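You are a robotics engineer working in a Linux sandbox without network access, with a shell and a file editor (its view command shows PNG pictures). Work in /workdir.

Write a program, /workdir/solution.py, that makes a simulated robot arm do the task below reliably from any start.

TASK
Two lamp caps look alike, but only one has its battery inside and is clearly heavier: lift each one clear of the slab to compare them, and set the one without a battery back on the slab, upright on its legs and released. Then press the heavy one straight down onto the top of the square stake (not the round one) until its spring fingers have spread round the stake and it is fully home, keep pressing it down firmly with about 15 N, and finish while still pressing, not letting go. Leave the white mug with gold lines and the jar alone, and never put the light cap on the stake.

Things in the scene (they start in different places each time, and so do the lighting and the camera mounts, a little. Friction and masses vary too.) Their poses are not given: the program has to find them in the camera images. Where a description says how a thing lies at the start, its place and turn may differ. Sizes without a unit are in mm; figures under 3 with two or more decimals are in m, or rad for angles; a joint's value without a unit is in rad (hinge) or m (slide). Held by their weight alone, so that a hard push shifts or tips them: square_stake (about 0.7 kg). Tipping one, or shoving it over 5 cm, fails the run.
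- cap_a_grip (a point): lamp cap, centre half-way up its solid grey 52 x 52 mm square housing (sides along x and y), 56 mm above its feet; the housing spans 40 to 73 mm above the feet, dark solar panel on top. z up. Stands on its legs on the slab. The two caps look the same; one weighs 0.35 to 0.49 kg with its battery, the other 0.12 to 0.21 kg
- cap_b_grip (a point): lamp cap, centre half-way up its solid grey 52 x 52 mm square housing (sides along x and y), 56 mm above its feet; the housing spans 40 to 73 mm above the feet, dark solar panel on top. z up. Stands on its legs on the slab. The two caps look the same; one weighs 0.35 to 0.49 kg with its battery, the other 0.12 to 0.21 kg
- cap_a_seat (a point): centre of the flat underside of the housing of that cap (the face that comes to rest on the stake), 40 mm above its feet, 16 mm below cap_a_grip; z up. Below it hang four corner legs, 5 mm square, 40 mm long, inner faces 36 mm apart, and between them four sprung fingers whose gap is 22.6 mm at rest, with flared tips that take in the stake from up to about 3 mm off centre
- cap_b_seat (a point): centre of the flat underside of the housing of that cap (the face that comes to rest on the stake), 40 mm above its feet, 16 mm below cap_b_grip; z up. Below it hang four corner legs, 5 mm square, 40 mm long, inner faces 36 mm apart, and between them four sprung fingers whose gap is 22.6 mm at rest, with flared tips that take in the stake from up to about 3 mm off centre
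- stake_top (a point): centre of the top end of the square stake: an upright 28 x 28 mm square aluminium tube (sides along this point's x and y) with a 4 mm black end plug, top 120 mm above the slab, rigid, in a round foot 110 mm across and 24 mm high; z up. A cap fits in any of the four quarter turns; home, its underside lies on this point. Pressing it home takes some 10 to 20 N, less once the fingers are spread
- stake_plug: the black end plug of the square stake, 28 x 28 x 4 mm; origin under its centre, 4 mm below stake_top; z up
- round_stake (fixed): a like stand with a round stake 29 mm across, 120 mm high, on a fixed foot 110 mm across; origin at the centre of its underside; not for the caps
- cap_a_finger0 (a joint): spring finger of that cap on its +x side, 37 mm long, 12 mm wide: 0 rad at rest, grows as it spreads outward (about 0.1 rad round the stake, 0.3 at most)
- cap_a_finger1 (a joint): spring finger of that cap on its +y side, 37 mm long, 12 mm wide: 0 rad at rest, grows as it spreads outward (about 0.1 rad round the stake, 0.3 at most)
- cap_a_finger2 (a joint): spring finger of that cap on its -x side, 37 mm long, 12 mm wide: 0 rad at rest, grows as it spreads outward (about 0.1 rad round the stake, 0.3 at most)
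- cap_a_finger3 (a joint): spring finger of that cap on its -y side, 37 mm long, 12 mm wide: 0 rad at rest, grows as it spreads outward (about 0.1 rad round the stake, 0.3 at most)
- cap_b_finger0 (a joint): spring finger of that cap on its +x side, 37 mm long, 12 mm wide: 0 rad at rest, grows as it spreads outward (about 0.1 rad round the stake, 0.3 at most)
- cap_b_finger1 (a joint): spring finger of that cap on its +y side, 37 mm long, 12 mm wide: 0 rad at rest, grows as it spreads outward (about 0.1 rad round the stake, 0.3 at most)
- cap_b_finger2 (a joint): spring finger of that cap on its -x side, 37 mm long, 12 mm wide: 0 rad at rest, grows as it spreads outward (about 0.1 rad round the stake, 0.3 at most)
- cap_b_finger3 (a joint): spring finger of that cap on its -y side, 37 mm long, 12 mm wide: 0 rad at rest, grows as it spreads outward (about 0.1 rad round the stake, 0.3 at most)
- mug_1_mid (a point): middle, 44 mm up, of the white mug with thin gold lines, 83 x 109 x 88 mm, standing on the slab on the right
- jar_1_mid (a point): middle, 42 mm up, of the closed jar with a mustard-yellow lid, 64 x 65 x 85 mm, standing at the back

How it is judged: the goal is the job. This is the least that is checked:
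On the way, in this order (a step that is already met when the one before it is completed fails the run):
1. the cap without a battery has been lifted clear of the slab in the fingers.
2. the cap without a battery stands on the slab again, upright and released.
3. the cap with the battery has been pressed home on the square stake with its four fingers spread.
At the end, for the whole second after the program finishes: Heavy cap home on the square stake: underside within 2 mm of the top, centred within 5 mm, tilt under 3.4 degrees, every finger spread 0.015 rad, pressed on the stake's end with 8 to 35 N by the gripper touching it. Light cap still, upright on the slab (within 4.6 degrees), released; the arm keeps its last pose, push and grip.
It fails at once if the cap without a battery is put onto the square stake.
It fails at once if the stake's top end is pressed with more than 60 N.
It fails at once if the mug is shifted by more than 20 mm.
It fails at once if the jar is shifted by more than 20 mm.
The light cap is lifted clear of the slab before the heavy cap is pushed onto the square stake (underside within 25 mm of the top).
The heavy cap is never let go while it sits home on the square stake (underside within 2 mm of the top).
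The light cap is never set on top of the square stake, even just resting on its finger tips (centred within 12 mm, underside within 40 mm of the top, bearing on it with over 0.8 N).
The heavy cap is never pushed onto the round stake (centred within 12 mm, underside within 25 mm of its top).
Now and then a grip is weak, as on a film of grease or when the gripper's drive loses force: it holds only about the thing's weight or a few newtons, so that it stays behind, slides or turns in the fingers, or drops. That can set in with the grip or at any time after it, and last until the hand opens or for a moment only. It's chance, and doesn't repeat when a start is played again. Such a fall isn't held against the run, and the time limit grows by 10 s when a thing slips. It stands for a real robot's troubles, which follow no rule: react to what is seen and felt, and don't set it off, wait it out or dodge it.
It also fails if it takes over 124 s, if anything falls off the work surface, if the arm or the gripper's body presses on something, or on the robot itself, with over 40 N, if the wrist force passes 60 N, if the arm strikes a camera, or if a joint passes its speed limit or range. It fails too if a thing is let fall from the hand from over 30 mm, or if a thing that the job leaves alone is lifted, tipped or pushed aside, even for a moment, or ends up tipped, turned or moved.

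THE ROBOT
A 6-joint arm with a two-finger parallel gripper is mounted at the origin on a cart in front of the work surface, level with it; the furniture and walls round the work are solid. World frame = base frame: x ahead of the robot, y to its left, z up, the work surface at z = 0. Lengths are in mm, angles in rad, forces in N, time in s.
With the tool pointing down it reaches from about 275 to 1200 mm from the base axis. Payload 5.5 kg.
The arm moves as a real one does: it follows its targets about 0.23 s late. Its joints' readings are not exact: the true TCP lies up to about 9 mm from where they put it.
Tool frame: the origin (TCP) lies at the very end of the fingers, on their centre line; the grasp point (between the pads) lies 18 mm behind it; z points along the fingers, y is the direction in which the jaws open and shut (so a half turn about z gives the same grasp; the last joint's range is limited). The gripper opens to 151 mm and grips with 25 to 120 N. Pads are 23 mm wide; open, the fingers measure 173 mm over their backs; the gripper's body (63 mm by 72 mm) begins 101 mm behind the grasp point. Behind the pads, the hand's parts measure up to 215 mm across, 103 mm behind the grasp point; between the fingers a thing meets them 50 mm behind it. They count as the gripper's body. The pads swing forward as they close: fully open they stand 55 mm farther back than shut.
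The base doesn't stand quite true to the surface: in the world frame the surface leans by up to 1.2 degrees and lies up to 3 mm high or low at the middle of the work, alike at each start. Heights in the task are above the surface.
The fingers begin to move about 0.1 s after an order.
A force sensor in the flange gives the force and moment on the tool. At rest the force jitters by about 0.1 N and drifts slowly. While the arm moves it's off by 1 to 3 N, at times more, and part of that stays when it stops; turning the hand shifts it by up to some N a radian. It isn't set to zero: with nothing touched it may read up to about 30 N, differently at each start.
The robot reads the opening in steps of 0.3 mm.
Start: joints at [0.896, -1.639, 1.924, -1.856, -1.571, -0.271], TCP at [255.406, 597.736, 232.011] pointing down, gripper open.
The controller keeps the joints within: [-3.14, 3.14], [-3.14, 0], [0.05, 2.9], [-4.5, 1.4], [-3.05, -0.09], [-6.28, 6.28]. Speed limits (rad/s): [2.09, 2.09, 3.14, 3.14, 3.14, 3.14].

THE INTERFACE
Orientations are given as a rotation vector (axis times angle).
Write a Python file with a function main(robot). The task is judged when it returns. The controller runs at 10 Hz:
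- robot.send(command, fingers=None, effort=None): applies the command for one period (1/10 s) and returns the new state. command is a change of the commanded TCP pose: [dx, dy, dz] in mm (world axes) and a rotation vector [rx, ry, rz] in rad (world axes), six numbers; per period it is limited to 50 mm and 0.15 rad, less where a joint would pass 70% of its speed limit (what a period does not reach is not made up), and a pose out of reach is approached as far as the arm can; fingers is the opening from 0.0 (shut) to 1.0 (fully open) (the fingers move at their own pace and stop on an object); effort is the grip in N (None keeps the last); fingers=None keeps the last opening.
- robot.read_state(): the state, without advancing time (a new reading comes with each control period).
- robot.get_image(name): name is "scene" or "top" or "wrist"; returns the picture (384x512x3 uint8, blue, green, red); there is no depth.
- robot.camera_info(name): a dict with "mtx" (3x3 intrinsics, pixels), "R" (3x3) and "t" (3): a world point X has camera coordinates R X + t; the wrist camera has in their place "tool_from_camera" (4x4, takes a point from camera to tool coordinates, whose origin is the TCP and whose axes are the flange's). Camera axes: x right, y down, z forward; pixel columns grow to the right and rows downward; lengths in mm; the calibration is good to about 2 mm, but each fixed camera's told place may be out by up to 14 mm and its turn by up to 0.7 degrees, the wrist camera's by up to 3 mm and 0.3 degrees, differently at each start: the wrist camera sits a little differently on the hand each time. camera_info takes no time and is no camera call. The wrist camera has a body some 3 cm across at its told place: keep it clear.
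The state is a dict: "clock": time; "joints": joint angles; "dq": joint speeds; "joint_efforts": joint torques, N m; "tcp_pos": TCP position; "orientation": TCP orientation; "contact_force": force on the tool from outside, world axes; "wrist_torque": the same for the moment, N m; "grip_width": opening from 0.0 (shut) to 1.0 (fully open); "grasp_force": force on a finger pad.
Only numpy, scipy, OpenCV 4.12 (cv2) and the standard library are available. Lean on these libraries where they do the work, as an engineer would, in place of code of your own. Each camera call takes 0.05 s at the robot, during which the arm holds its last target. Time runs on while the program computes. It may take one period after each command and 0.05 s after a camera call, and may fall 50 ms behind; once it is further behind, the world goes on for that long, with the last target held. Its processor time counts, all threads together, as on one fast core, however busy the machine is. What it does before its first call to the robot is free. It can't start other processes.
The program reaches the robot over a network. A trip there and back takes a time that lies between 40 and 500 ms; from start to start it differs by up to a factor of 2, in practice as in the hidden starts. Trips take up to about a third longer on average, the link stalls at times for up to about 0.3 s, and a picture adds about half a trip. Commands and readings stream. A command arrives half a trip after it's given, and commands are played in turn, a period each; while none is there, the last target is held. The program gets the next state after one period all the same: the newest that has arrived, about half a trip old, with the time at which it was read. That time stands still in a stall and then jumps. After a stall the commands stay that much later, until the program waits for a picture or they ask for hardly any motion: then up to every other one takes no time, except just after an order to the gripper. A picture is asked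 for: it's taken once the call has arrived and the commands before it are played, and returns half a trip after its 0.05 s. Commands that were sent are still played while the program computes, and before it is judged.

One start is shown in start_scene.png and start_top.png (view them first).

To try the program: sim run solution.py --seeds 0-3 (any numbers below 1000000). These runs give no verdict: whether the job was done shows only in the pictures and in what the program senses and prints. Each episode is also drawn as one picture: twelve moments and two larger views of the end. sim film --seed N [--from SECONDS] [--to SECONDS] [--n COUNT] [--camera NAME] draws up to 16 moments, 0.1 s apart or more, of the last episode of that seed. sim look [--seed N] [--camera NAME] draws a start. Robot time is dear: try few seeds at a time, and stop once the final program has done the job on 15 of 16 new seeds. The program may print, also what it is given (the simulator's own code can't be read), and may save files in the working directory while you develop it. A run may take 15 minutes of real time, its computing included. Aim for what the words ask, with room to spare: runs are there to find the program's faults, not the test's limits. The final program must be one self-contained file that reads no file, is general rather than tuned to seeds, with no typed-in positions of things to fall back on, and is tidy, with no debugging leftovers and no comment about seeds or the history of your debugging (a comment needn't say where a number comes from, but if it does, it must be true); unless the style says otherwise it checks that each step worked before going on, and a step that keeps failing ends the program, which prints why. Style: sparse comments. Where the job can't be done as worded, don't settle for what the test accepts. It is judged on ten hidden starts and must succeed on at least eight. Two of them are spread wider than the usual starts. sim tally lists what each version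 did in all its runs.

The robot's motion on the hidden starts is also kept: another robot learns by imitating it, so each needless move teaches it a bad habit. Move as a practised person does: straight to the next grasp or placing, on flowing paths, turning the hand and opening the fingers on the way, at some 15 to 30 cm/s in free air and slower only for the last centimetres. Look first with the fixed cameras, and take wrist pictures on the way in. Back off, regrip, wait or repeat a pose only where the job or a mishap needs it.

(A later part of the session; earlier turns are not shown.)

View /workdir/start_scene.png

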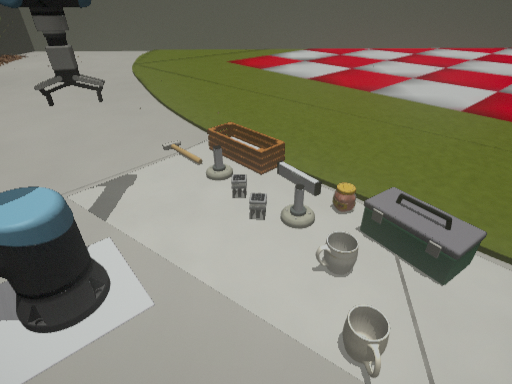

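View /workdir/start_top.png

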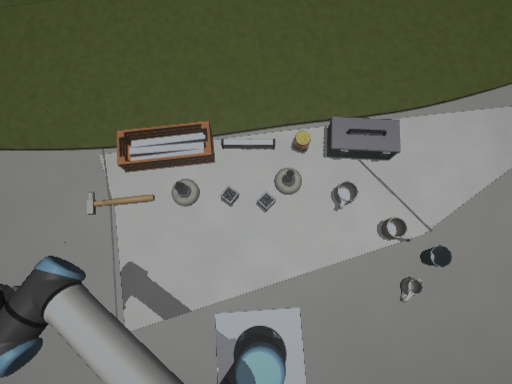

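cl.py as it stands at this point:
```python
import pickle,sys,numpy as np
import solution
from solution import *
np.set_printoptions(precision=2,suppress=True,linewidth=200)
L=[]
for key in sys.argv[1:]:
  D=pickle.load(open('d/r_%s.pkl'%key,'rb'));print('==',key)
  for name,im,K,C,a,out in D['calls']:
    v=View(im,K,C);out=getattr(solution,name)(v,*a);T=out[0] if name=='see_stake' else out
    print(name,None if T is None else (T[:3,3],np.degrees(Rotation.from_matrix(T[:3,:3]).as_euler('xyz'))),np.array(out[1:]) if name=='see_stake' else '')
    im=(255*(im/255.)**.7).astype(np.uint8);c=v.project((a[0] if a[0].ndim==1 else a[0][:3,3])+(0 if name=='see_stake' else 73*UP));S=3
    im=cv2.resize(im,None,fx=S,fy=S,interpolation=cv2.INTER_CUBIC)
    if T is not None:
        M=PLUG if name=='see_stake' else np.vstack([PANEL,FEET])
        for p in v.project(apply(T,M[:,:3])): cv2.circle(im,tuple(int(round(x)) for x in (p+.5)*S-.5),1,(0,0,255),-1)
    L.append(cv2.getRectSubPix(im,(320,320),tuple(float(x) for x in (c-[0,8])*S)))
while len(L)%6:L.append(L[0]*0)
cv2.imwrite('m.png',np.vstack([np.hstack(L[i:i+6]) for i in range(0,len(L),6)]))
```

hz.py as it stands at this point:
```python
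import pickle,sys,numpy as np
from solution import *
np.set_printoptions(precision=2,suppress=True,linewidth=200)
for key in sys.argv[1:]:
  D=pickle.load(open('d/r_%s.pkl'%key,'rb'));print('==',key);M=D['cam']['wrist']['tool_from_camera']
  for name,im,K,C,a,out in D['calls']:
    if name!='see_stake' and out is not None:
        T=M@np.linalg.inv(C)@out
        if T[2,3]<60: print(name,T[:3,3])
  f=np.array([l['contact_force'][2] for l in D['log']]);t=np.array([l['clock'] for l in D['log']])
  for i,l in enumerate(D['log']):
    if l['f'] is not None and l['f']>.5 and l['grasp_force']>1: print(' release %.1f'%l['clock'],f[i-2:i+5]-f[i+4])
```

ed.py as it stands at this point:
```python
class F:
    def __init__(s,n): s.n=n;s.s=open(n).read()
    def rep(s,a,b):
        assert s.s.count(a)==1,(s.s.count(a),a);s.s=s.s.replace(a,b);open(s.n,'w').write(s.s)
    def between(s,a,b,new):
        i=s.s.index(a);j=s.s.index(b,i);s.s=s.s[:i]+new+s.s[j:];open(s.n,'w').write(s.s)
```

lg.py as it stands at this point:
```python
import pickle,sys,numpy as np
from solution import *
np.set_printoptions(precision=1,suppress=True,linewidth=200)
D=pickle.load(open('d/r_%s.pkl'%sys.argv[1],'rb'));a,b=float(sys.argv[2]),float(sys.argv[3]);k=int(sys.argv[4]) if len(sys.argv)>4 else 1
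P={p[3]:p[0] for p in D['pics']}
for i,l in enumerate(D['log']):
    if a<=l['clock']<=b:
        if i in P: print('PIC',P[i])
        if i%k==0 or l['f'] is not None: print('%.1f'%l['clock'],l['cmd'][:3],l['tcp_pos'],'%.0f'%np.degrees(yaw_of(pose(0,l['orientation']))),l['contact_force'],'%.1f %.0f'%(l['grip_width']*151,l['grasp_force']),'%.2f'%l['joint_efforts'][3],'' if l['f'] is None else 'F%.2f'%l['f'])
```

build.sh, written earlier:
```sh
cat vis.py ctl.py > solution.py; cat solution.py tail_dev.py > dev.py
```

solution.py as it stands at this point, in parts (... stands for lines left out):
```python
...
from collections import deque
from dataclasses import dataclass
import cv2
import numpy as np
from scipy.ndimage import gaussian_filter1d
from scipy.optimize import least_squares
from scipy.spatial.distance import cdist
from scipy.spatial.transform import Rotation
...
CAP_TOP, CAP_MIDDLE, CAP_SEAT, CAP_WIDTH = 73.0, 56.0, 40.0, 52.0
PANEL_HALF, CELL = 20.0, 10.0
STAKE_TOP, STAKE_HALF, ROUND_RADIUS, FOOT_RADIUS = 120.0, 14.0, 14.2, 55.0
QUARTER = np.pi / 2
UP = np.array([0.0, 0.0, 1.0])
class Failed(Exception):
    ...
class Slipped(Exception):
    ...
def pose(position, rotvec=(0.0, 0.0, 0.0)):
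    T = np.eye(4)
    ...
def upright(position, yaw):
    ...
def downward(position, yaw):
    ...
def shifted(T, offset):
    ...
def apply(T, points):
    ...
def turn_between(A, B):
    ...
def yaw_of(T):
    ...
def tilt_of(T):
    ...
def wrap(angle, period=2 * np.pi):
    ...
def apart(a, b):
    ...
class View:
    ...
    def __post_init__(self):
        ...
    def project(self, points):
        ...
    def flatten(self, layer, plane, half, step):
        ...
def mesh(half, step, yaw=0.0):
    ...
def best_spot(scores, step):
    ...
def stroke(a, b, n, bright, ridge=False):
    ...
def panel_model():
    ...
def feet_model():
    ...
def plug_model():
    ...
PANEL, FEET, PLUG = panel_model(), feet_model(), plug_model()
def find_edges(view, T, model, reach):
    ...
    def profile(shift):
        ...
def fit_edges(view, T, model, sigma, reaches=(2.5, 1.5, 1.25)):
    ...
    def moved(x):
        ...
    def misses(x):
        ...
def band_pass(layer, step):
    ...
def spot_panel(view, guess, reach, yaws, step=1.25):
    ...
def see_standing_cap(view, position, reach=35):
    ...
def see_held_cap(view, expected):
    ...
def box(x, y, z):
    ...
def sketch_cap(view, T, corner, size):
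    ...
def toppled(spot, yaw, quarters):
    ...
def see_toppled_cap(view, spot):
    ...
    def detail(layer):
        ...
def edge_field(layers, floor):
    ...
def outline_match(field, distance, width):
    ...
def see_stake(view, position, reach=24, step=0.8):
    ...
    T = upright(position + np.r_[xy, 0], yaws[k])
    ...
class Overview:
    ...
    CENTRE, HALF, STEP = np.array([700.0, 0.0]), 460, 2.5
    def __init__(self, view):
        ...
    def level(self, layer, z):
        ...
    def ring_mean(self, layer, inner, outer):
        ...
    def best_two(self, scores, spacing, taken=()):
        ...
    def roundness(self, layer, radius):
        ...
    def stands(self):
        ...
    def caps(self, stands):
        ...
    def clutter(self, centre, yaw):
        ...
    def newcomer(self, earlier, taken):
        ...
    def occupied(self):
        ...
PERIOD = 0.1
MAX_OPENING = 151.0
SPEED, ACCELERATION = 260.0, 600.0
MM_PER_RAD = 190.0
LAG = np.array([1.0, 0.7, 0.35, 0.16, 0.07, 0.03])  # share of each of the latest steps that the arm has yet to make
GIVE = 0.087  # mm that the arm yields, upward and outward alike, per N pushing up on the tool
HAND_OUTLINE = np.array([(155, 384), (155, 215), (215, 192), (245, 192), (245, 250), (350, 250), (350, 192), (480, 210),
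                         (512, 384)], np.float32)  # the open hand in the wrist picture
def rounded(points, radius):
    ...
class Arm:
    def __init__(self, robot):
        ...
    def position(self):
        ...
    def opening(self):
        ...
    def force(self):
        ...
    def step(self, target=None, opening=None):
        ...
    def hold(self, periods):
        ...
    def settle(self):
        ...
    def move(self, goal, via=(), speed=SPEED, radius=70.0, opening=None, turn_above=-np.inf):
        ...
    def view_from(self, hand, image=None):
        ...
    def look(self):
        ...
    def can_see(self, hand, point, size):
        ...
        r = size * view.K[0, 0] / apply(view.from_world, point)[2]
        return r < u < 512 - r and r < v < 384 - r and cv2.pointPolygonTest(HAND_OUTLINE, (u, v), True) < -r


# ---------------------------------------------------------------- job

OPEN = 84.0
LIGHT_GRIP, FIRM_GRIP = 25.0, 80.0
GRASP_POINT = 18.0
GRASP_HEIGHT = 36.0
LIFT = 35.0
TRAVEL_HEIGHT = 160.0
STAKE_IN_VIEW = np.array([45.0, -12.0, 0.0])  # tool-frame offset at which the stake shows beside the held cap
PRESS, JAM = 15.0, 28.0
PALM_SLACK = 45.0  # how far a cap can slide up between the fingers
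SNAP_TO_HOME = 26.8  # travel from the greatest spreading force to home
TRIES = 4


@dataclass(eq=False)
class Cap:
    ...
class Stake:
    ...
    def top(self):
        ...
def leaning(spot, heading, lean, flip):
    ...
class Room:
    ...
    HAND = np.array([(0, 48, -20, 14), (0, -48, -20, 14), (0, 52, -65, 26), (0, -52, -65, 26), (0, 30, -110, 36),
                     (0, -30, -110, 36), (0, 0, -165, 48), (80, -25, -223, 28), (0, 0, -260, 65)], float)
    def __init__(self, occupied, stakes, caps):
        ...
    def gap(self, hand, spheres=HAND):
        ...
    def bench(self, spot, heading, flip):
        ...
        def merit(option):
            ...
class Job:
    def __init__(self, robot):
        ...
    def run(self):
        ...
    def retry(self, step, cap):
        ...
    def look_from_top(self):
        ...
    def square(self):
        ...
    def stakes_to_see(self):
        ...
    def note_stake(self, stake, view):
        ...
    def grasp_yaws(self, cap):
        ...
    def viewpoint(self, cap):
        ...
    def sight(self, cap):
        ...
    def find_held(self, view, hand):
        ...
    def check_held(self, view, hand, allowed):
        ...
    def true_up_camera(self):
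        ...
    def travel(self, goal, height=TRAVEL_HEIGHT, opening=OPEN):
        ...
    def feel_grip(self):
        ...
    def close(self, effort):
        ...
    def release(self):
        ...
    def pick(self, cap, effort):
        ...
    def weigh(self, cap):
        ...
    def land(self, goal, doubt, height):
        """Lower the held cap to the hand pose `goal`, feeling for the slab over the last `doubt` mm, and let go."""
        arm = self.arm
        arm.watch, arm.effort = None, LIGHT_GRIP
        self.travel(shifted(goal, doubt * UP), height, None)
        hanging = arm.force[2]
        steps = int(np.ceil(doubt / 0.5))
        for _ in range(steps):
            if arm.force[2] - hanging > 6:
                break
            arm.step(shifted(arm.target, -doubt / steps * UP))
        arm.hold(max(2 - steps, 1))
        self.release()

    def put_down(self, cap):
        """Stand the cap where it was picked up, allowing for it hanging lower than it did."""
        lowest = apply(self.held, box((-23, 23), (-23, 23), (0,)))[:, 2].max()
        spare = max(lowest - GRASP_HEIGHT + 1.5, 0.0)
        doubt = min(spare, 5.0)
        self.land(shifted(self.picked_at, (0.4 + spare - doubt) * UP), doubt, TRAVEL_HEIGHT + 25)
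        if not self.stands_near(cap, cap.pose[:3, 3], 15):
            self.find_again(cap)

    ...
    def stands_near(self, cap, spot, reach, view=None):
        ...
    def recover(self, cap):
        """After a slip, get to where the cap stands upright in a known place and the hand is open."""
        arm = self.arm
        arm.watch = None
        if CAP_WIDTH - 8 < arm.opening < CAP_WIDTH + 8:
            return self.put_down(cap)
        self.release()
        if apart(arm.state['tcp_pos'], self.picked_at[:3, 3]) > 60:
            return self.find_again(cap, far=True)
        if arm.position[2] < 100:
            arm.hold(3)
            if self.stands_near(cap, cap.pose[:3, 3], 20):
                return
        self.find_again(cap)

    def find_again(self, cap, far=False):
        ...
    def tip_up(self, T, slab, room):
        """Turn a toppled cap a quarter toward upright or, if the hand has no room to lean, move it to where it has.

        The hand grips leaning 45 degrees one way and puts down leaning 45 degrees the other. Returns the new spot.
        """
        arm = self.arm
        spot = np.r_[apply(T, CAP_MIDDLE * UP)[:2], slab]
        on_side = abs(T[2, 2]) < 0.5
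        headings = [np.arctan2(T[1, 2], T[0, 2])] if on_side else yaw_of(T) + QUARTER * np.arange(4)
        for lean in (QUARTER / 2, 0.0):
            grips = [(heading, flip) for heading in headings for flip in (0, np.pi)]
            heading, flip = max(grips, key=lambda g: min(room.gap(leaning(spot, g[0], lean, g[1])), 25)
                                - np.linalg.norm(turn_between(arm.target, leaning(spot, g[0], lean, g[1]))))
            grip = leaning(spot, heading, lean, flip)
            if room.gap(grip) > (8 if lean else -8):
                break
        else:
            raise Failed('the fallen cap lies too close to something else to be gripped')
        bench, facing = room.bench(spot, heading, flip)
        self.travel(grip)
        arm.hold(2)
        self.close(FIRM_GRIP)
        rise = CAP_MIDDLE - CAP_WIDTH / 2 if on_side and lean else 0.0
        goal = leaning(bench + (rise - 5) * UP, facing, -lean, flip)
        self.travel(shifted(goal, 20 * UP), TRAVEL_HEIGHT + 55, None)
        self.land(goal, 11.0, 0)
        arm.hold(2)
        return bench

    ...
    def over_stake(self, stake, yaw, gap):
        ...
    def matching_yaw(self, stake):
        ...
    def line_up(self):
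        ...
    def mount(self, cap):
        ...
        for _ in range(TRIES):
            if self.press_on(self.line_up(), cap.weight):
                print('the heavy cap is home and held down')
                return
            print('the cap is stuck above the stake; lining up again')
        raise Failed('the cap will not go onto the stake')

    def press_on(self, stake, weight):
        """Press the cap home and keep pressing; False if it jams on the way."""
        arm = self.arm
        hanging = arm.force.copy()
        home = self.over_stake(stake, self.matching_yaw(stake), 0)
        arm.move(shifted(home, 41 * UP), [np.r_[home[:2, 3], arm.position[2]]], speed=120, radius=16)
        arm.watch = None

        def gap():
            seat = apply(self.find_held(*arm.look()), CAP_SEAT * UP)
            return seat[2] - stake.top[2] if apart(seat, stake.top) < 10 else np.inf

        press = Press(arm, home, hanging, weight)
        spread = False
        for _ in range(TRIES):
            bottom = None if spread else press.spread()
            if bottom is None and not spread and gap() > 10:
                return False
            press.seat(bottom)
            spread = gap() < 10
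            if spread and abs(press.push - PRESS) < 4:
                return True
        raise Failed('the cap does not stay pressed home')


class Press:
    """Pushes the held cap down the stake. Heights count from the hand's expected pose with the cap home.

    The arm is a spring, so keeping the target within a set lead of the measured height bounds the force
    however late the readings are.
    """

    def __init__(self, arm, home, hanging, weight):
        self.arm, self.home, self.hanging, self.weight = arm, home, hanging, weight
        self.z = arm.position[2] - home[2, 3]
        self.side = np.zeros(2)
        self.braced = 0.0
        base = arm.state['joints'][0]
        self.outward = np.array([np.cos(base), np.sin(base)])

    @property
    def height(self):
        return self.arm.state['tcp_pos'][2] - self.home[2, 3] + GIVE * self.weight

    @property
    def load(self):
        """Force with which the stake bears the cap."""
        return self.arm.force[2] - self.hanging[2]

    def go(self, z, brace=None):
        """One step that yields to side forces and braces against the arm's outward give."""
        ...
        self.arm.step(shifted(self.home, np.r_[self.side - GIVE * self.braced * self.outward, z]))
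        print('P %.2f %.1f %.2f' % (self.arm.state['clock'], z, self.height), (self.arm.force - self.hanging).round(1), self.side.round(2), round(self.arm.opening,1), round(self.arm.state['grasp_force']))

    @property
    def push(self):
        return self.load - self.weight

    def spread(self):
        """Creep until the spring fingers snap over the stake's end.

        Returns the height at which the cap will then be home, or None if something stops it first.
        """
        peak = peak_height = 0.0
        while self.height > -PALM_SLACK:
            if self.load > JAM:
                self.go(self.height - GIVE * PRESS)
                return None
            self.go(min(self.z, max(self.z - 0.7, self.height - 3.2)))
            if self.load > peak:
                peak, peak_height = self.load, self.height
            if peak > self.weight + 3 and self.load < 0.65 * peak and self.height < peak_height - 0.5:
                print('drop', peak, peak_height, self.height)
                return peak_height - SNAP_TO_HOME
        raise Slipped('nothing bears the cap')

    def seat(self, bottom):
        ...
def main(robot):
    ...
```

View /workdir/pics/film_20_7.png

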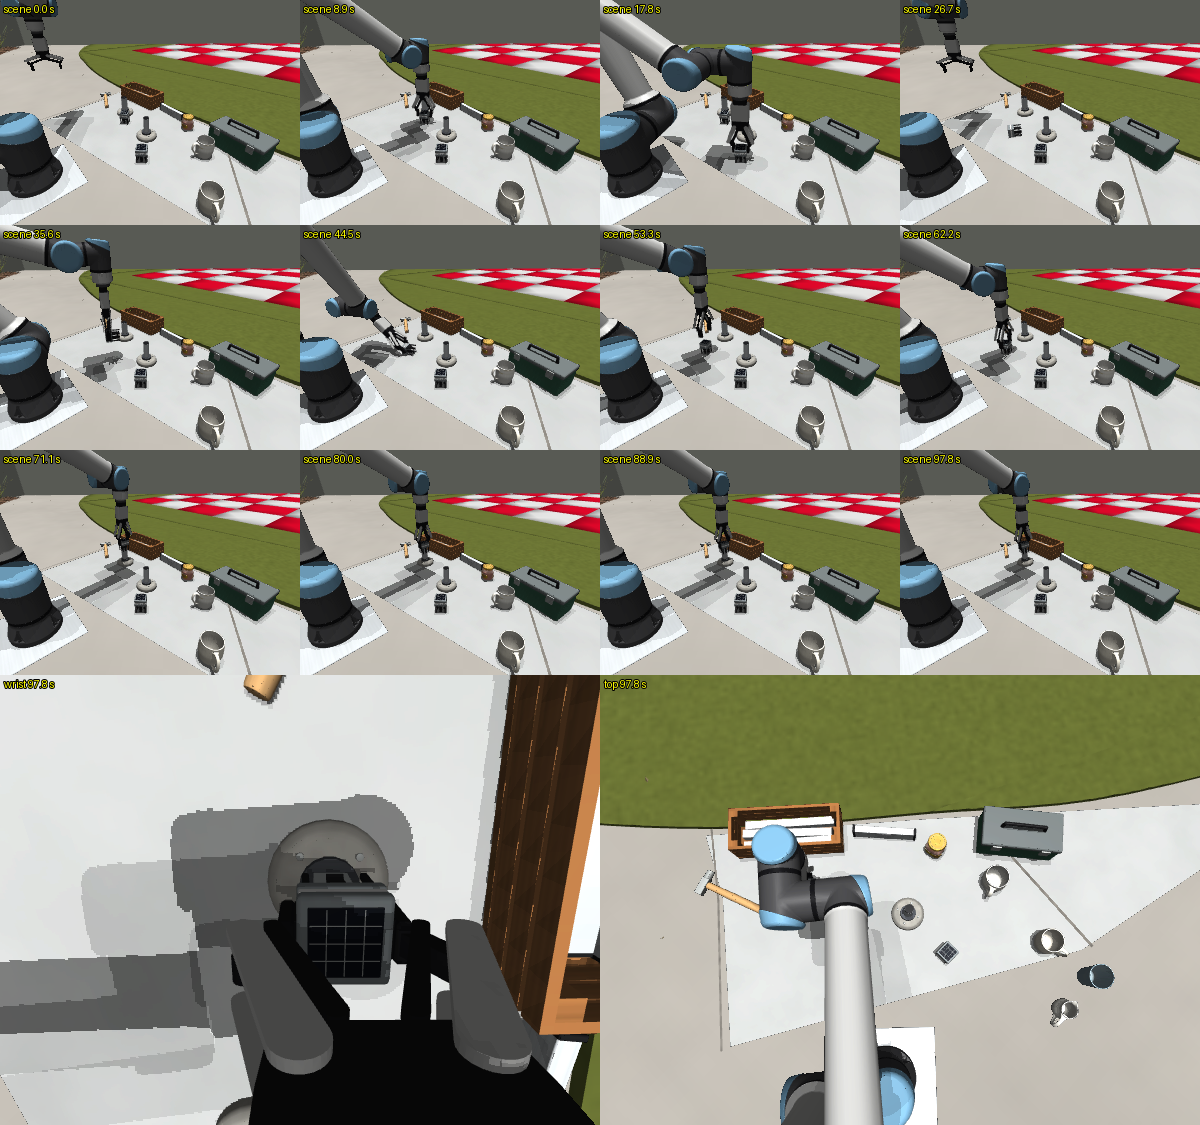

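```bash
cd /workdir; cat > tl.py <<'E'
import pickle,sys,glob,numpy as np
from solution import *
for f in sorted(glob.glob('d/r_*')):
  D=pickle.load(open(f,'rb'))
  print(f[4:-4],' '.join('%d:%.1f'%(np.degrees(yaw_of(o)),np.degrees(Rotation.from_matrix(o[:3,:3]).as_euler('xyz')[1])) if o is not None else 'None' for n,im,K,C,a,o in D['calls'] if n=='see_held_cap'))
E
python3 tl.py; python3 cl.py 251873
```

View /workdir/m.png

```text
187517 24:-0.0 9:0.1 21:-0.1 23:-0.1
212731 66:0.6 -19:-0.7 -9:-0.3 -11:-0.3
251873 39:0.6 45:1.1 None 122:1.2 90:2.9 90:1.4
275345 72:0.7 0:-0.1 27:-0.0 28:0.0 28:0.0 28:-0.0
320877 79:1.0 104:1.3 96:1.4 86:1.5 85:1.5
399900 43:0.2 47:0.7 13:0.7 12:0.6
546956 46:0.2 19:-0.0 91:1.3 91:1.4 74:1.5 72:1.3
554015 40:0.5 30:0.8 21:0.8 20:0.6 20:0.7 19:0.6
58062 57:0.5 69:1.1 57:0.7 57:0.6 94:0.7 95:0.6
831475 43:0.4 56:1.2 13:0.5 12:0.5
893227 31:0.3 61:1.1 31:0.2 31:0.1 31:0.1 30:0.2
89654 40:0.5 115:1.8 103:1.9 102:1.5
912135 30:-0.3 21:-0.0 -10:-0.0 -10:-0.1
921515 69:0.8 53:0.7 28:0.7 27:0.7
95587 84:1.2 95:1.5 74:1.3 73:1.1
== 251873
see_standing_cap (array([516.61, 121.12,   3.4 ]), array([-0.01,  0.02, 39.17])) 
see_stake (array([584.43, 227.02, 125.79]), array([-0.  ,  0.  ,  0.07])) [0.7  0.62]
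see_held_cap (array([515.65, 121.48,  38.  ]), array([ 0.03,  0.62, 39.18])) 
see_standing_cap (array([516.53, 121.83,   4.03]), array([-0.02,  0.02, 39.14])) 
see_standing_cap (array([ 391.3 , -201.08,    7.52]), array([  0.  ,   0.  , -45.11])) 
see_stake (array([518.51, -73.48, 127.52]), array([0., 0., 0.])) [0.44 0.57]
see_held_cap (array([ 384.62, -207.98,   41.08]), array([-0.04,  1.05, 45.25])) 
see_standing_cap (array([ 385.43, -206.08,    7.94]), array([  0.  ,  -0.  , -44.87])) 
see_held_cap None 
see_standing_cap None 
see_standing_cap None 
see_standing_cap (array([403.12, 146.99,   3.33]), array([ 0.  ,  0.  , 32.23])) 
see_held_cap (array([403.16, 146.75,  36.86]), array([  0.01,   1.18, 122.35])) 
see_held_cap (array([594.26, 179.6 , 143.72]), array([ 0.06,  2.89, 90.54])) 
see_standing_cap (array([403.  , 147.33,   3.24]), array([-0.06, -0.01, 32.5 ])) 
see_held_cap (array([594.45, 179.63, 146.36]), array([ 0.05,  1.44, 90.43])) 
see_stake (array([589.39, 227.36, 124.03]), array([-0.  ,  0.  ,  1.25])) [0.8  0.55]
```

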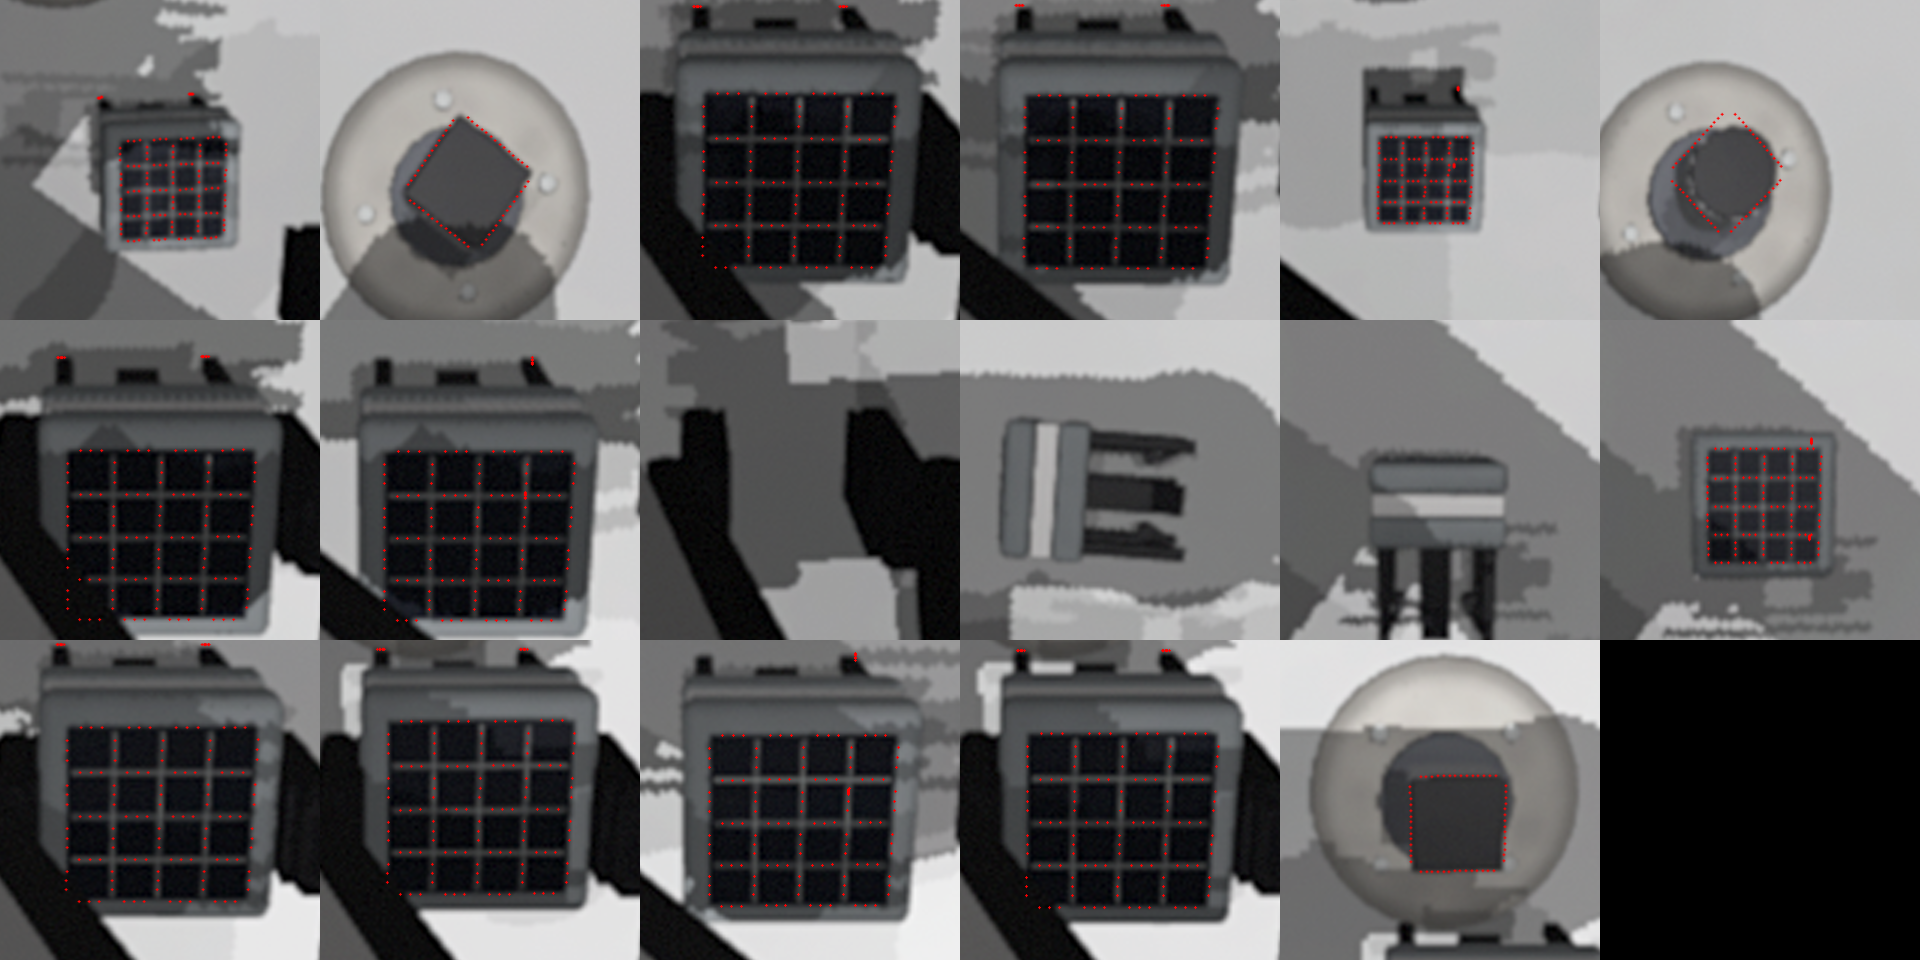

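```bash
cd /workdir; cat > exp_prof.py <<'E'

_seat = Press.seat
def seat(self, bottom):
    _seat(self, bottom); arm = self.arm
    base = shifted(self.home, self.height * UP)
    for w in (49, 47):
        arm.step(opening=w); arm.hold(8); print('cmd', w, arm.opening, arm.state['grasp_force'], self.load)
    arm.move(base); arm.effort = 25
    for s in (20, 27, 31, 34, 37, 39.5):
        arm.step(opening=57); arm.hold(4); arm.move(shifted(base, -s * UP), speed=20); arm.hold(4); l = self.load
        arm.step(opening=0); arm.hold(10); print('slide', s, 'open %.1f' % arm.opening, 'grasp %.0f' % arm.state['grasp_force'], 'load %.1f -> %.1f' % (l, self.load), 'held z', self.height)
    raise Failed('probe')
Press.seat = seat
E
cat dev.py exp_prof.py > e3.py; sim run e3.py --seeds 10 | grep -v '^    P'; python3 hz.py 187517
```

```text
seed 10: stopped at 37.63 s: the arm or the gripper's body pressed on something with over 40 N (gripper body on cap_b_c2) (37.63 s, 0.28 s of it while the program computed)
  peaks (forces smoothed over 0.04 s; joint_speed as a share of its limit): {'wrist_N': 18.24, 'joint_speed': 0.24}
  printed:
    weights: 1.6 N and 4.2 N
    drop 11.241721377117008 31.2239781311824 29.76739805216871
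    home 3.977190460916794 4.423978131182398
    cmd 49 50.26257294429709 92.46231199242175 19.105946453593226
    cmd 47 50.26257294429709 92.45991485193372 18.998032728748953
    slide 20 open 51.7 grasp 26 load 4.4 -> 9.1 held z -15.45257791482454
    slide 27 open 51.4 grasp 26 load 4.2 -> 9.0 held z -22.40081507775563
    slide 31 open 51.4 grasp 26 load 4.3 -> 8.0 held z -26.472533290665886
seed 10 drawn, picture: /workdir/pics/film_21_10.png
1 run
== 187517
see_held_cap [ 0.08 -2.13 36.77]
see_standing_cap [ 0.07 -2.64 36.37]
see_held_cap [-0.4  -2.04 36.61]
see_held_cap [ 0.32 -2.09 36.13]
see_held_cap [ 0.32 -2.11 36.04]
 release 9.1 [-1.29 -1.11 -1.13 -1.23 -1.71 -0.17  0.  ]
```

```bash
cd /workdir; python3 - <<'E'
from ed import F
c=F('ctl.py')
c.rep("GRASP_HEIGHT = 36.0","GRASP_HEIGHT = 37.5")
c.rep("LIGHT_GRIP, FIRM_GRIP = 25.0, 80.0","LIGHT_GRIP, FIRM_GRIP, FULL_GRIP = 25.0, 60.0, 120.0")
c.rep("        arm.watch, arm.effort = None, LIGHT_GRIP\n","        arm.watch = None\n")
c.rep("steps = int(np.ceil(doubt / 0.5))","steps = int(np.ceil(doubt / (0.5 if doubt < 4 else 0.25)))")
c.rep("if arm.force[2] - hanging > 6:","if arm.force[2] - hanging > 5:")
c.between("        lowest = apply(self.held","        if not self.stands_near",'''        slid = apply(self.held, box((-23, 23), (-23, 23), (0,)))[:, 2].max() - GRASP_HEIGHT
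        floor = 0.0 if slid > -4 else -np.inf
        highest, lowest = max(slid + 1.5, floor), max(slid - 3.5, floor)
        self.land(shifted(self.picked_at, (0.4 + lowest) * UP), highest - lowest, TRAVEL_HEIGHT + 25)
''')
c.rep("        self.close(FIRM_GRIP)\n        rise","        self.close(1.5 * LIGHT_GRIP)\n        rise")
c.between("    def press_on(","class Press",'''    def press_on(self, stake, weight):
        """Press the cap home and keep pressing; False if it jams on the way."""
        arm = self.arm
        hanging = arm.force.copy()
        home = self.over_stake(stake, self.matching_yaw(stake), 0)
        arm.move(shifted(home, 41 * UP), [np.r_[home[:2, 3], arm.position[2]]], speed=120, radius=16)
        for _ in range(TRIES):
            arm.watch = None
            press, gripped = Press(arm, home, hanging, weight), self.held
            firm = press.spread() and press.slide_home()
            gap = apply(self.find_held(*arm.look()), CAP_SEAT * UP)[2] - stake.top[2]
            if gap < 10:
                if not (firm and abs(press.push - PRESS) < 4):
                    self.press_harder(press)
                return True
            slid = gripped[2, 3] - self.held[2, 3]
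            if slid < 4 or tilt_of(arm.target @ self.held) > 0.06:
                press.lift_off(gap)
                return False
            print('slip: the fingers slide on the cap while it rests on the stake')
            arm.step(opening=CAP_WIDTH + 20)
            arm.hold(1)
            arm.move(shifted(home, (press.height + slid) * UP), speed=60)
            arm.hold(1)
            self.held = gripped
            self.close(FIRM_GRIP)
        raise Failed('the fingers keep sliding on the cap')

    def press_harder(self, press):
        """The cap is home, so the hand must not open, but the push has not held."""
        arm = self.arm
        arm.effort = FULL_GRIP
        if press.lean():
            return
        if press.push > press.weight + 4:
            press.lift_off(0)
            self.find_held(*arm.look())
            raise Slipped('the grip is too weak to press with')
        print('slip: pressing with the palm')
        arm.step(opening=CAP_WIDTH - 0.2)  # any tighter, and the links would crush the housing once the pads are past it
        press.follow_to_palm()
        if not press.lean():
            raise Failed('the push on the cap will not hold')


''')
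c.between("    def spread(","def main",'''    def creep(self, lead):
        self.go(min(self.z, max(self.z - 0.7, self.height - lead)))

    def spread(self):
        """Creep until the spring fingers snap over the stake's end; False if it jams or no snap comes."""
        peak = peak_height = 0.0
        while self.height > SNAP_TO_HOME - 11 and self.load < JAM:
            self.creep(3.2)
            if self.load > peak:
                peak, peak_height = self.load, self.height
            if peak > self.weight + 3 and self.load < 0.65 * peak and self.height < peak_height - 0.5:
                print('drop', peak, peak_height, self.height)
                self.bottom = peak_height - SNAP_TO_HOME
                return True
        self.go(max(self.z, self.height - GIVE * PRESS))
        return False

    def slide_home(self):
        for z in np.interp(-np.cos(np.linspace(0, np.pi, 10)[1:]), (-1, 1), (self.z, self.bottom + 0.5)):
            self.go(z)
        return self.lean(self.bottom)

    def lean(self, bottom=None):
        """Lean on the cap until the push is right and steady; False if the fingers slide instead."""
        bottom = self.height if bottom is None else bottom
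        want = PRESS + self.weight
        lead, readings = GIVE * want, deque(maxlen=4)
        for _ in range(50):
            if self.load > 0.6 * want:
                self.go(self.height - lead, lead / GIVE)
            else:
                z = max(self.z - 0.3, min(self.height, bottom + 0.2) - lead)
                self.go(z, max(self.load, (bottom - z) / GIVE) if self.height > bottom - 0.5 else None)
            if not readings or self.arm.state['clock'] > readings[-1][0]:
                readings.append((self.arm.state['clock'], self.push, self.height))
            if len(readings) == 4 and self.load > 0.6 * want and np.all(np.ptp(readings, axis=0)[1:] < (1.2, 0.1)):
                if abs(self.push - PRESS) < 2:
                    print('home', self.height, bottom)
                    return True
                lead = np.clip(lead + 0.1 * GIVE * (PRESS - self.push), 1, 3)
            if self.height < bottom - 2.5:
                break
        return False

    def follow_to_palm(self):
        for _ in range(250):
            if self.push > PRESS - 2 or self.height < -PALM_SLACK:
                break
            self.creep(GIVE * (min(self.load, 12) + 18))

    def lift_off(self, gap):
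        """Draw the cap straight up until its feet clear the stake."""
        rise = CAP_SEAT + 15 - gap
        self.arm.move(shifted(self.home, np.r_[self.side, self.height + rise]), speed=60)


''')
c.rep("        self.braced = 0.0\n","        self.braced = 0.0\n        self.bottom = None\n")
c.rep("PALM_SLACK = 45.0","PALM_SLACK = 52.0")
E
sh build.sh
cat > exp_w.py <<'E'

_go = Press.go
_x = {}
def go(self, z, brace=None):
    if not _x and self.load > 4 and self.height < WHEN:
        _x['on'] = 1; self.arm.step(opening=WIDTH); print('LOOSE')
    _go(self, z, brace)
Press.go = go
_st = Arm.step
def st(self, target=None, opening=None):
    if opening is not None and 51 < opening < 52 and WIDTH > opening: opening = WIDTH
    _st(self, target, opening)
Arm.step = st
E
(cat dev.py; echo "WHEN,WIDTH=99,52.3"; cat exp_w.py) > e4.py
(cat dev.py; echo "WHEN,WIDTH=8,51.95"; cat exp_w.py) > e5.py
sim run e4.py --seeds 16 > o1.txt; sim run e5.py --seeds 17 > o2.txt; awk '!/^    P/ || NR%4==0' o1.txt o2.txt
```

```text
seed 16: ran (35.67 s, 0.14 s of it while the program computed)
  peaks (forces smoothed over 0.04 s; joint_speed as a share of its limit): {'wrist_N': 14.19, 'joint_speed': 0.33}
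  printed:
    weights: 4.8 N and 1.5 N
    P 24.19 41.0 42.75 [-0.2  0.2  0.3] [0. 0.] 50.5 63
    P 24.59 38.2 40.78 [-0.5  0.3  0.5] [0. 0.] 50.5 63
    P 24.98 35.8 38.39 [-0.3  0.2  0.4] [0. 0.] 50.5 63
    P 25.38 33.3 35.95 [-0.7  0.1  0.4] [0. 0.] 50.5 63
    P 25.79 30.9 33.44 [-0.3 -0.1  0.3] [0. 0.] 50.5 63
    P 26.19 28.4 30.96 [0.1 0.  0.4] [0. 0.] 50.5 63
    P 26.59 26.0 28.60 [-1.   1.9  2.5] [-0.    0.01] 50.5 63
    LOOSE
    P 26.99 24.4 26.64 [-0.4  0.7  7.3] [-0.01  0.02] 50.5 63
    P 27.38 22.3 24.97 [-0.3 -0.1  6. ] [-0.02  0.03] 52.2 1
    P 27.78 20.1 22.88 [-0.  -0.5  5.8] [-0.02  0.02] 52.2 1
    P 28.18 18.1 20.77 [-0.1 -0.5  5.7] [-0.02  0.02] 52.2 1
    P 28.58 16.0 18.71 [-0.2 -0.2  5.8] [-0.02  0.01] 52.2 1
    P 28.99 13.9 16.62 [-0.2 -0.4  5.6] [-0.03  0.01] 52.2 0
    slip: the fingers slide on the cap while it rests on the stake
    P 31.23 23.9 26.84 [-0.6 -0.2  6.3] [0. 0.] 50.5 64
    P 31.63 22.4 24.77 [-0.2  0.1  5.1] [-0.01 -0.  ] 50.5 64
    drop 11.491369295311882 26.28636527063225 24.77169231562397
    P 31.93 16.8 23.29 [0.2 0.2 3.5] [-0.01  0.  ] 50.5 64
    P 32.33 2.6 16.91 [-0.2  0.1  3.2] [-0.01  0.  ] 50.5 64
    P 32.73 -0.6 4.01 [ 0.2 -0.1  3.1] [-0.01  0.01] 50.5 63
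    P 33.13 -1.8 -0.19 [ 0.2 -0.2  2.8] [-0.01  0.  ] 50.5 63
    P 33.52 -2.2 -0.54 [-3.3 -0.7 16.6] [-0.04 -0.  ] 50.5 65
    P 33.92 -2.3 -0.61 [-1.4 -0.1 18. ] [-0.08 -0.01] 50.5 65
    home -0.6132089408212049 -0.5136347293677517
    the heavy cap is home and held down
    key 520260
seed 16 drawn, picture: /workdir/pics/film_22_16.png
1 run
seed 17: ran (30.27 s, 0.09 s of it while the program computed)
  peaks (forces smoothed over 0.04 s; joint_speed as a share of its limit): {'wrist_N': 48.25, 'joint_speed': 0.22}
  printed:
    slip: the grip has lost its force
    weights: 1.9 N and 4.5 N
    P 21.58 41.0 50.94 [ 0.1  0.  -0.3] [0. 0.] 50.3 72
    P 21.98 39.6 41.43 [ 0.2  0.  -0.1] [0. 0.] 50.3 72
    P 22.38 37.2 39.83 [-0.4  0.   0.3] [0. 0.] 50.3 72
    P 22.78 34.8 37.45 [-0.1  0.1  0.1] [0. 0.] 50.3 72
    P 23.18 32.4 35.07 [ 0.1 -0.1  0.2] [0. 0.] 50.3 72
    P 23.58 30.1 32.73 [0.2 0.1 0. ] [0. 0.] 50.3 72
    P 23.98 27.8 30.39 [-0.8 -0.   1. ] [0. 0.] 50.3 72
    P 24.38 25.5 28.22 [-1.5 -0.3  4. ] [-0.01 -0.01] 50.3 73
    P 24.78 23.7 26.43 [-0.8 -0.2  8.2] [-0.03 -0.01] 50.3 73
    P 25.18 21.9 24.56 [-0.4 -0.2  6.4] [-0.05 -0.01] 50.3 73
    drop 9.677536152774627 26.049997547299697 23.89448362203511
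    P 25.48 18.8 22.86 [ 0.1 -0.2  2.7] [-0.05 -0.02] 50.3 73
    P 25.88 5.2 19.34 [-1.  -0.6  2.2] [-0.05 -0.02] 50.3 73
    P 26.28 -0.6 7.28 [ 0.3 -0.1  2.2] [-0.06 -0.03] 50.3 73
    P 26.68 -1.8 0.14 [-0.1 -0.6  2.3] [-0.07 -0.03] 50.3 73
    LOOSE
    P 27.48 -3.1 -1.61 [ 1.1 -0.7  7.9] [-0.07 -0.05] 52.0 4
    P 27.88 -3.4 -1.86 [-1.9  0.5 13.9] [-0.05 -0.06] 52.0 6
    P 28.28 -3.7 -2.03 [-4.6  1.2 18.3] [-0.1  -0.04] 52.0 8
    home -2.0562745214054146 -0.7500024527003042
    the heavy cap is home and held down
    key 670151
seed 17 drawn, picture: /workdir/pics/film_23_17.png
1 run
```

```bash
cd /workdir; python3 lg.py 670151 4.5 14 1; python3 hz.py 670151
```

```text
4.5 [  0.    0.  -11.8] [600.  108.5 129.9] -2 [26.3  1.8 -6.8] 83.9 0 -4.66 
4.6 [ 0.   0.  -8.4] [602.2 107.1 112.2] -3 [26.3  2.  -8. ] 83.9 0 -4.41 
4.7 [ 0.  0. -5.] [603.2 106.4  94.6] -3 [26.6  3.  -8.4] 83.9 0 -4.28 
4.8 [ 0.   0.  -1.7] [603.6 106.1  78.9] -3 [26.3  2.  -8.2] 83.9 0 -4.22 
4.9 [0. 0. 0.] [603.7 105.9  65.9] -3 [26.6  2.5 -7.9] 83.9 0 -4.18 
5.0 [0. 0. 0.] [603.6 105.9  56. ] -3 [26.5  2.  -8.2] 83.9 0 -4.18 
5.1 [0. 0. 0.] [603.5 105.9  49.3] -3 [25.8  2.1 -8. ] 83.9 0 -4.21 F0.00
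5.2 [0. 0. 0.] [603.5 105.9  45.5] -3 [25.8  2.  -7.8] 83.9 0 -4.30 
5.3 [0. 0. 0.] [603.5 105.9  43.7] -3 [25.9  2.4 -7.6] 83.9 0 -4.39 
5.4 [0. 0. 0.] [603.5 105.9  42.9] -3 [25.9  2.3 -7.6] 73.7 0 -4.43 
5.5 [0. 0. 0.] [603.6 105.9  42.6] -3 [26.   2.  -7.6] 57.6 0 -4.46 
5.6 [0. 0. 0.] [603.9 105.8  42.8] -3 [25.6  2.3 -3. ] 51.4 26 -4.10 
5.7 [0.  0.  2.7] [604.  105.8  42.7] -3 [25.1  2.4 -2.1] 51.4 26 -4.17 
5.8 [0. 0. 8.] [603.8 105.9  42.6] -3 [26.5  2.7 -6.6] 51.7 23 -4.10 
5.9 [0.  0.  9.5] [603.8 105.9  42.5] -3 [26.7  2.7 -6.5] 51.7 13 -4.07 
6.0 [ 0.  0. -2.] [603.4 105.9  42.9] -3 [26.1  2.6 -8.8] 51.7 13 -4.36 
6.1 [ 0.   0.  -5.8] [603.3 105.9  45.7] -3 [25.6  2.3 -9.4] 51.7 12 -4.37 
6.2 [ 0.   0.  -5.9] [603.3 105.9  51.2] -3 [26.1  1.7 -9.4] 51.1 34 -4.89 
6.3 [ 0.   0.  -3.5] [603.6 105.9  56.4] -3 [26.3  2.3 -8.7] 51.1 34 -5.03 
6.4 [ 0.   0.  -1.2] [603.7 105.9  57.5] -3 [26.   1.9 -9. ] 51.1 34 -4.98 
6.5 [ 0.   0.  -0.5] [603.6 105.9  55. ] -3 [25.9  2.3 -9.5] 51.1 34 -4.76 
6.6 [ 0.   0.  -0.5] [603.5 105.9  51.2] -3 [26.2  2.2 -9.1] 51.1 34 -4.62 
6.7 [ 0.   0.  -0.5] [603.4 105.9  47.9] -3 [25.9  1.8 -9.2] 51.1 34 -4.59 
6.8 [0. 0. 0.] [604.4 105.8  46.8] -3 [19.6  3.3 19.6] 51.1 37 -3.94 
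6.9 [0. 0. 0.] [605.4 105.7  46.5] -3 [20.4  3.4 27.3] 51.1 38 -2.77 F0.56
7.0 [0. 0. 0.] [606.2 105.6  46.3] -3 [19.  3. 32.] 51.1 38 -2.51 
7.1 [0. 0. 0.] [606.5 105.5  46.2] -3 [16.3  3.6 41.2] 51.1 39 -2.57 
PIC wrist
7.6 [0. 0. 0.] [603.6 105.9  42.8] -3 [26.3  2.4 -7.6] 83.9 0 -4.48 F0.00
7.7 [0. 0. 0.] [603.6 105.9  42.7] -3 [26.2  2.2 -7.8] 83.9 0 -4.48 
7.8 [0. 0. 0.] [603.6 105.9  42.7] -3 [26.2  2.3 -7.6] 83.9 0 -4.48 
7.9 [0. 0. 0.] [603.6 105.9  42.7] -3 [26.3  2.4 -7.8] 73.7 0 -4.47 
8.0 [0. 0. 0.] [603.6 105.9  42.7] -3 [26.3  2.5 -7.7] 57.6 0 -4.48 
8.1 [0. 0. 0.] [603.9 105.8  43. ] -3 [26.5  2.2 -5.1] 51.4 26 -4.00 
8.2 [0.  0.  2.7] [603.9 105.8  43. ] -3 [26.5  2.1 -4.8] 51.4 26 -3.96 
8.3 [0. 0. 8.] [603.9 105.8  43. ] -3 [26.3  2.  -4.6] 51.4 26 -3.98 
8.4 [0.  0.  9.5] [603.9 105.8  43. ] -3 [26.7  2.  -5.4] 51.4 26 -3.88 
8.5 [0.  0.  8.2] [603.5 105.9  43.4] -3 [26.   2.3 -9.8] 51.4 26 -4.53 
8.6 [0.  0.  4.9] [603.3 105.9  46. ] -3 [ 25.8   1.7 -10.3] 51.4 26 -4.45 
8.7 [0.  0.  1.6] [603.3 105.9  51.6] -3 [26.   3.  -9.9] 51.4 26 -4.57 
8.8 [0. 0. 0.] [603.4 105.9  59. ] -3 [25.8  2.8 -9.7] 51.4 26 -4.73 
8.9 [0. 0. 0.] [603.6 105.9  66.2] -3 [25.6  1.6 -9.3] 51.4 26 -4.86 
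9.0 [0. 0. 0.] [603.6 105.9  71.6] -3 [26.1  1.5 -9.2] 51.4 26 -4.88 
9.1 [0. 0. 0.] [603.6 105.9  74.8] -3 [26.1  2.  -9.1] 51.4 26 -4.82 
9.2 [0. 0. 0.] [603.5 105.9  76.4] -3 [26.   2.6 -9.6] 51.4 26 -4.75 
9.3 [0. 0. 0.] [603.5 105.9  77.1] -3 [25.9  2.1 -9.4] 51.4 26 -4.69 
9.4 [0. 0. 0.] [603.4 105.9  77.4] -3 [25.7  2.1 -9.3] 51.4 26 -4.72 
9.5 [0. 0. 0.] [603.4 105.9  77.5] -3 [25.9  2.4 -9.6] 51.4 26 -4.70 
9.6 [0. 0. 0.] [603.4 105.9  77.5] -3 [ 25.9   2.3 -10. ] 51.4 26 -4.68 
PIC wrist
10.1 [ 0.   0.  -2.4] [603.4 105.9  77.6] -3 [25.8  2.2 -9.9] 51.4 26 -4.67 
10.2 [ 0.   0.  -7.2] [603.4 105.9  77.6] -3 [25.5  2.2 -9.9] 51.4 26 -4.69 
10.3 [ 0.   0.  -9.9] [603.4 105.9  77.6] -3 [25.9  2.4 -9.7] 51.4 26 -4.76 
10.4 [ 0.   0.  -7.2] [603.5 105.9  77. ] -3 [25.6  2.  -9.1] 51.4 26 -4.91 
10.5 [ 0.   0.  -4.3] [603.6 105.9  74.5] -3 [25.8  1.9 -8.8] 51.4 26 -4.94 
10.6 [ 0.   0.  -1.4] [603.7 105.9  69.2] -3 [25.9  2.2 -8.7] 51.4 26 -4.78 
10.7 [ 0.   0.  -0.4] [603.6 105.9  62. ] -3 [26.2  1.8 -9.4] 51.4 26 -4.62 
10.8 [ 0.   0.  -0.4] [603.4 105.9  55.4] -3 [26.3  2.6 -9.8] 51.4 26 -4.51 
10.9 [ 0.   0.  -0.4] [603.3 105.9  50.4] -3 [25.9  2.2 -9.5] 51.4 26 -4.51 
11.0 [ 0.   0.  -0.4] [603.3 105.9  47.5] -3 [26.   2.5 -9.4] 51.4 26 -4.57 
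11.1 [ 0.   0.  -0.4] [603.4 105.9  45.8] -3 [26.1  2.3 -9.3] 51.4 26 -4.61 
11.2 [0. 0. 0.] [603.4 105.9  44.9] -3 [25.7  2.3 -9.4] 51.4 26 -4.65 
11.3 [0. 0. 0.] [603.4 105.9  44.2] -3 [26.1  2.2 -9.3] 51.4 26 -4.67 F0.56
11.4 [0. 0. 0.] [603.4 105.9  43.7] -3 [26.   1.6 -9.4] 51.4 26 -4.66 
11.5 [0. 0. 0.] [603.4 105.9  43.3] -3 [25.9  2.1 -9.2] 51.4 26 -4.66 
PIC wrist
12.0 [0.  0.  2.8] [603.6 105.9  43.1] -3 [25.9  1.8 -7.6] 83.9 0 -4.48 F0.56
12.1 [0.  0.  8.1] [603.6 105.9  43.1] -3 [26.   2.  -7.5] 83.9 0 -4.48 
12.2 [ 0.   0.  13.6] [603.6 105.9  43.2] -3 [26.   1.9 -7.7] 83.9 0 -4.39 
12.3 [ 0.   0.  19.1] [603.5 105.9  43.9] -3 [26.1  2.3 -8. ] 83.9 0 -4.17 
12.4 [-0.9 -1.7 23.9] [603.4 105.9  47. ] -3 [25.8  2.  -8.7] 83.9 0 -4.10 
12.5 [-4.1 -7.6 23. ] [603.4 105.9  54. ] -3 [25.6  1.9 -8.7] 83.9 0 -4.04 
12.6 [ -8.3 -15.6  16.9] [603.6 105.9  65.7] -3 [25.3  2.2 -8.6] 83.9 0 -4.11 
12.7 [-11.  -20.6   8. ] [603.5 105.4  81.5] -3 [26.4  2.8 -8.2] 83.9 0 -4.19 
12.8 [-11.6 -21.8   1.4] [602.6 102.9 101.2] -3 [26.5  3.7 -7. ] 83.9 0 -4.45 
12.9 [-11.7 -21.9   0. ] [599.4  96.  121.4] -3 [26.9  3.6 -6.8] 83.9 0 -4.72 
13.0 [-11.7 -21.9   0. ] [593.1  83.6 138.4] -3 [26.4  3.  -6.9] 83.9 0 -4.87 
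13.1 [-11.7 -21.9   0. ] [584.2  66.6 149.6] -2 [26.3  3.  -6.2] 83.9 0 -4.80 
13.2 [-11.4 -21.4   0. ] [573.7  47.1 155.5] -2 [26.   3.5 -6. ] 83.9 0 -4.67 
13.3 [-10.  -18.8   0. ] [562.5  26.2 158.2] -2 [26.   2.8 -7.1] 83.9 0 -4.56 
13.4 [ -8.5 -15.9   0. ] [551.    4.8 159.4] -2 [25.8  2.4 -8. ] 83.9 0 -4.52 
13.5 [ -6.9 -13.    0. ] [539.5 -16.8 159.9] -1 [25.7  2.3 -6.7] 83.9 0 -4.51 
13.6 [ -5.4 -10.1   0. ] [528.4 -37.6 160.1] -1 [25.6  1.6 -7.4] 83.9 0 -4.50 
13.7 [-3.8 -7.2  0. ] [518.1 -56.6 160.2] -1 [26.   1.4 -6.9] 83.9 0 -4.53 
13.8 [-2.3 -4.3  0. ] [508.9 -73.4 160.1] -1 [25.1  2.  -7.5] 83.9 0 -4.52 
13.9 [-0.8 -1.5  0. ] [501.2 -87.5 160.1] -0 [25.3  2.2 -8.3] 83.9 0 -4.50 
== 670151
see_standing_cap [ 2.6  -1.11 37.63]
see_held_cap [ 3.68 -0.27 37.76]
see_standing_cap [ 2.49 -0.8  37.77]
see_held_cap [ 0.96 -0.37 39.72]
see_held_cap [ 0.96 -0.3  40.93]
see_held_cap [ 0.73 -0.51 39.21]
 release 6.9 [-1.49 27.38 35.06 39.78 48.95  0.14  0.  ]
 release 11.3 [-1.76 -1.88 -1.83 -1.88 -1.74 -0.05  0.  ]
```

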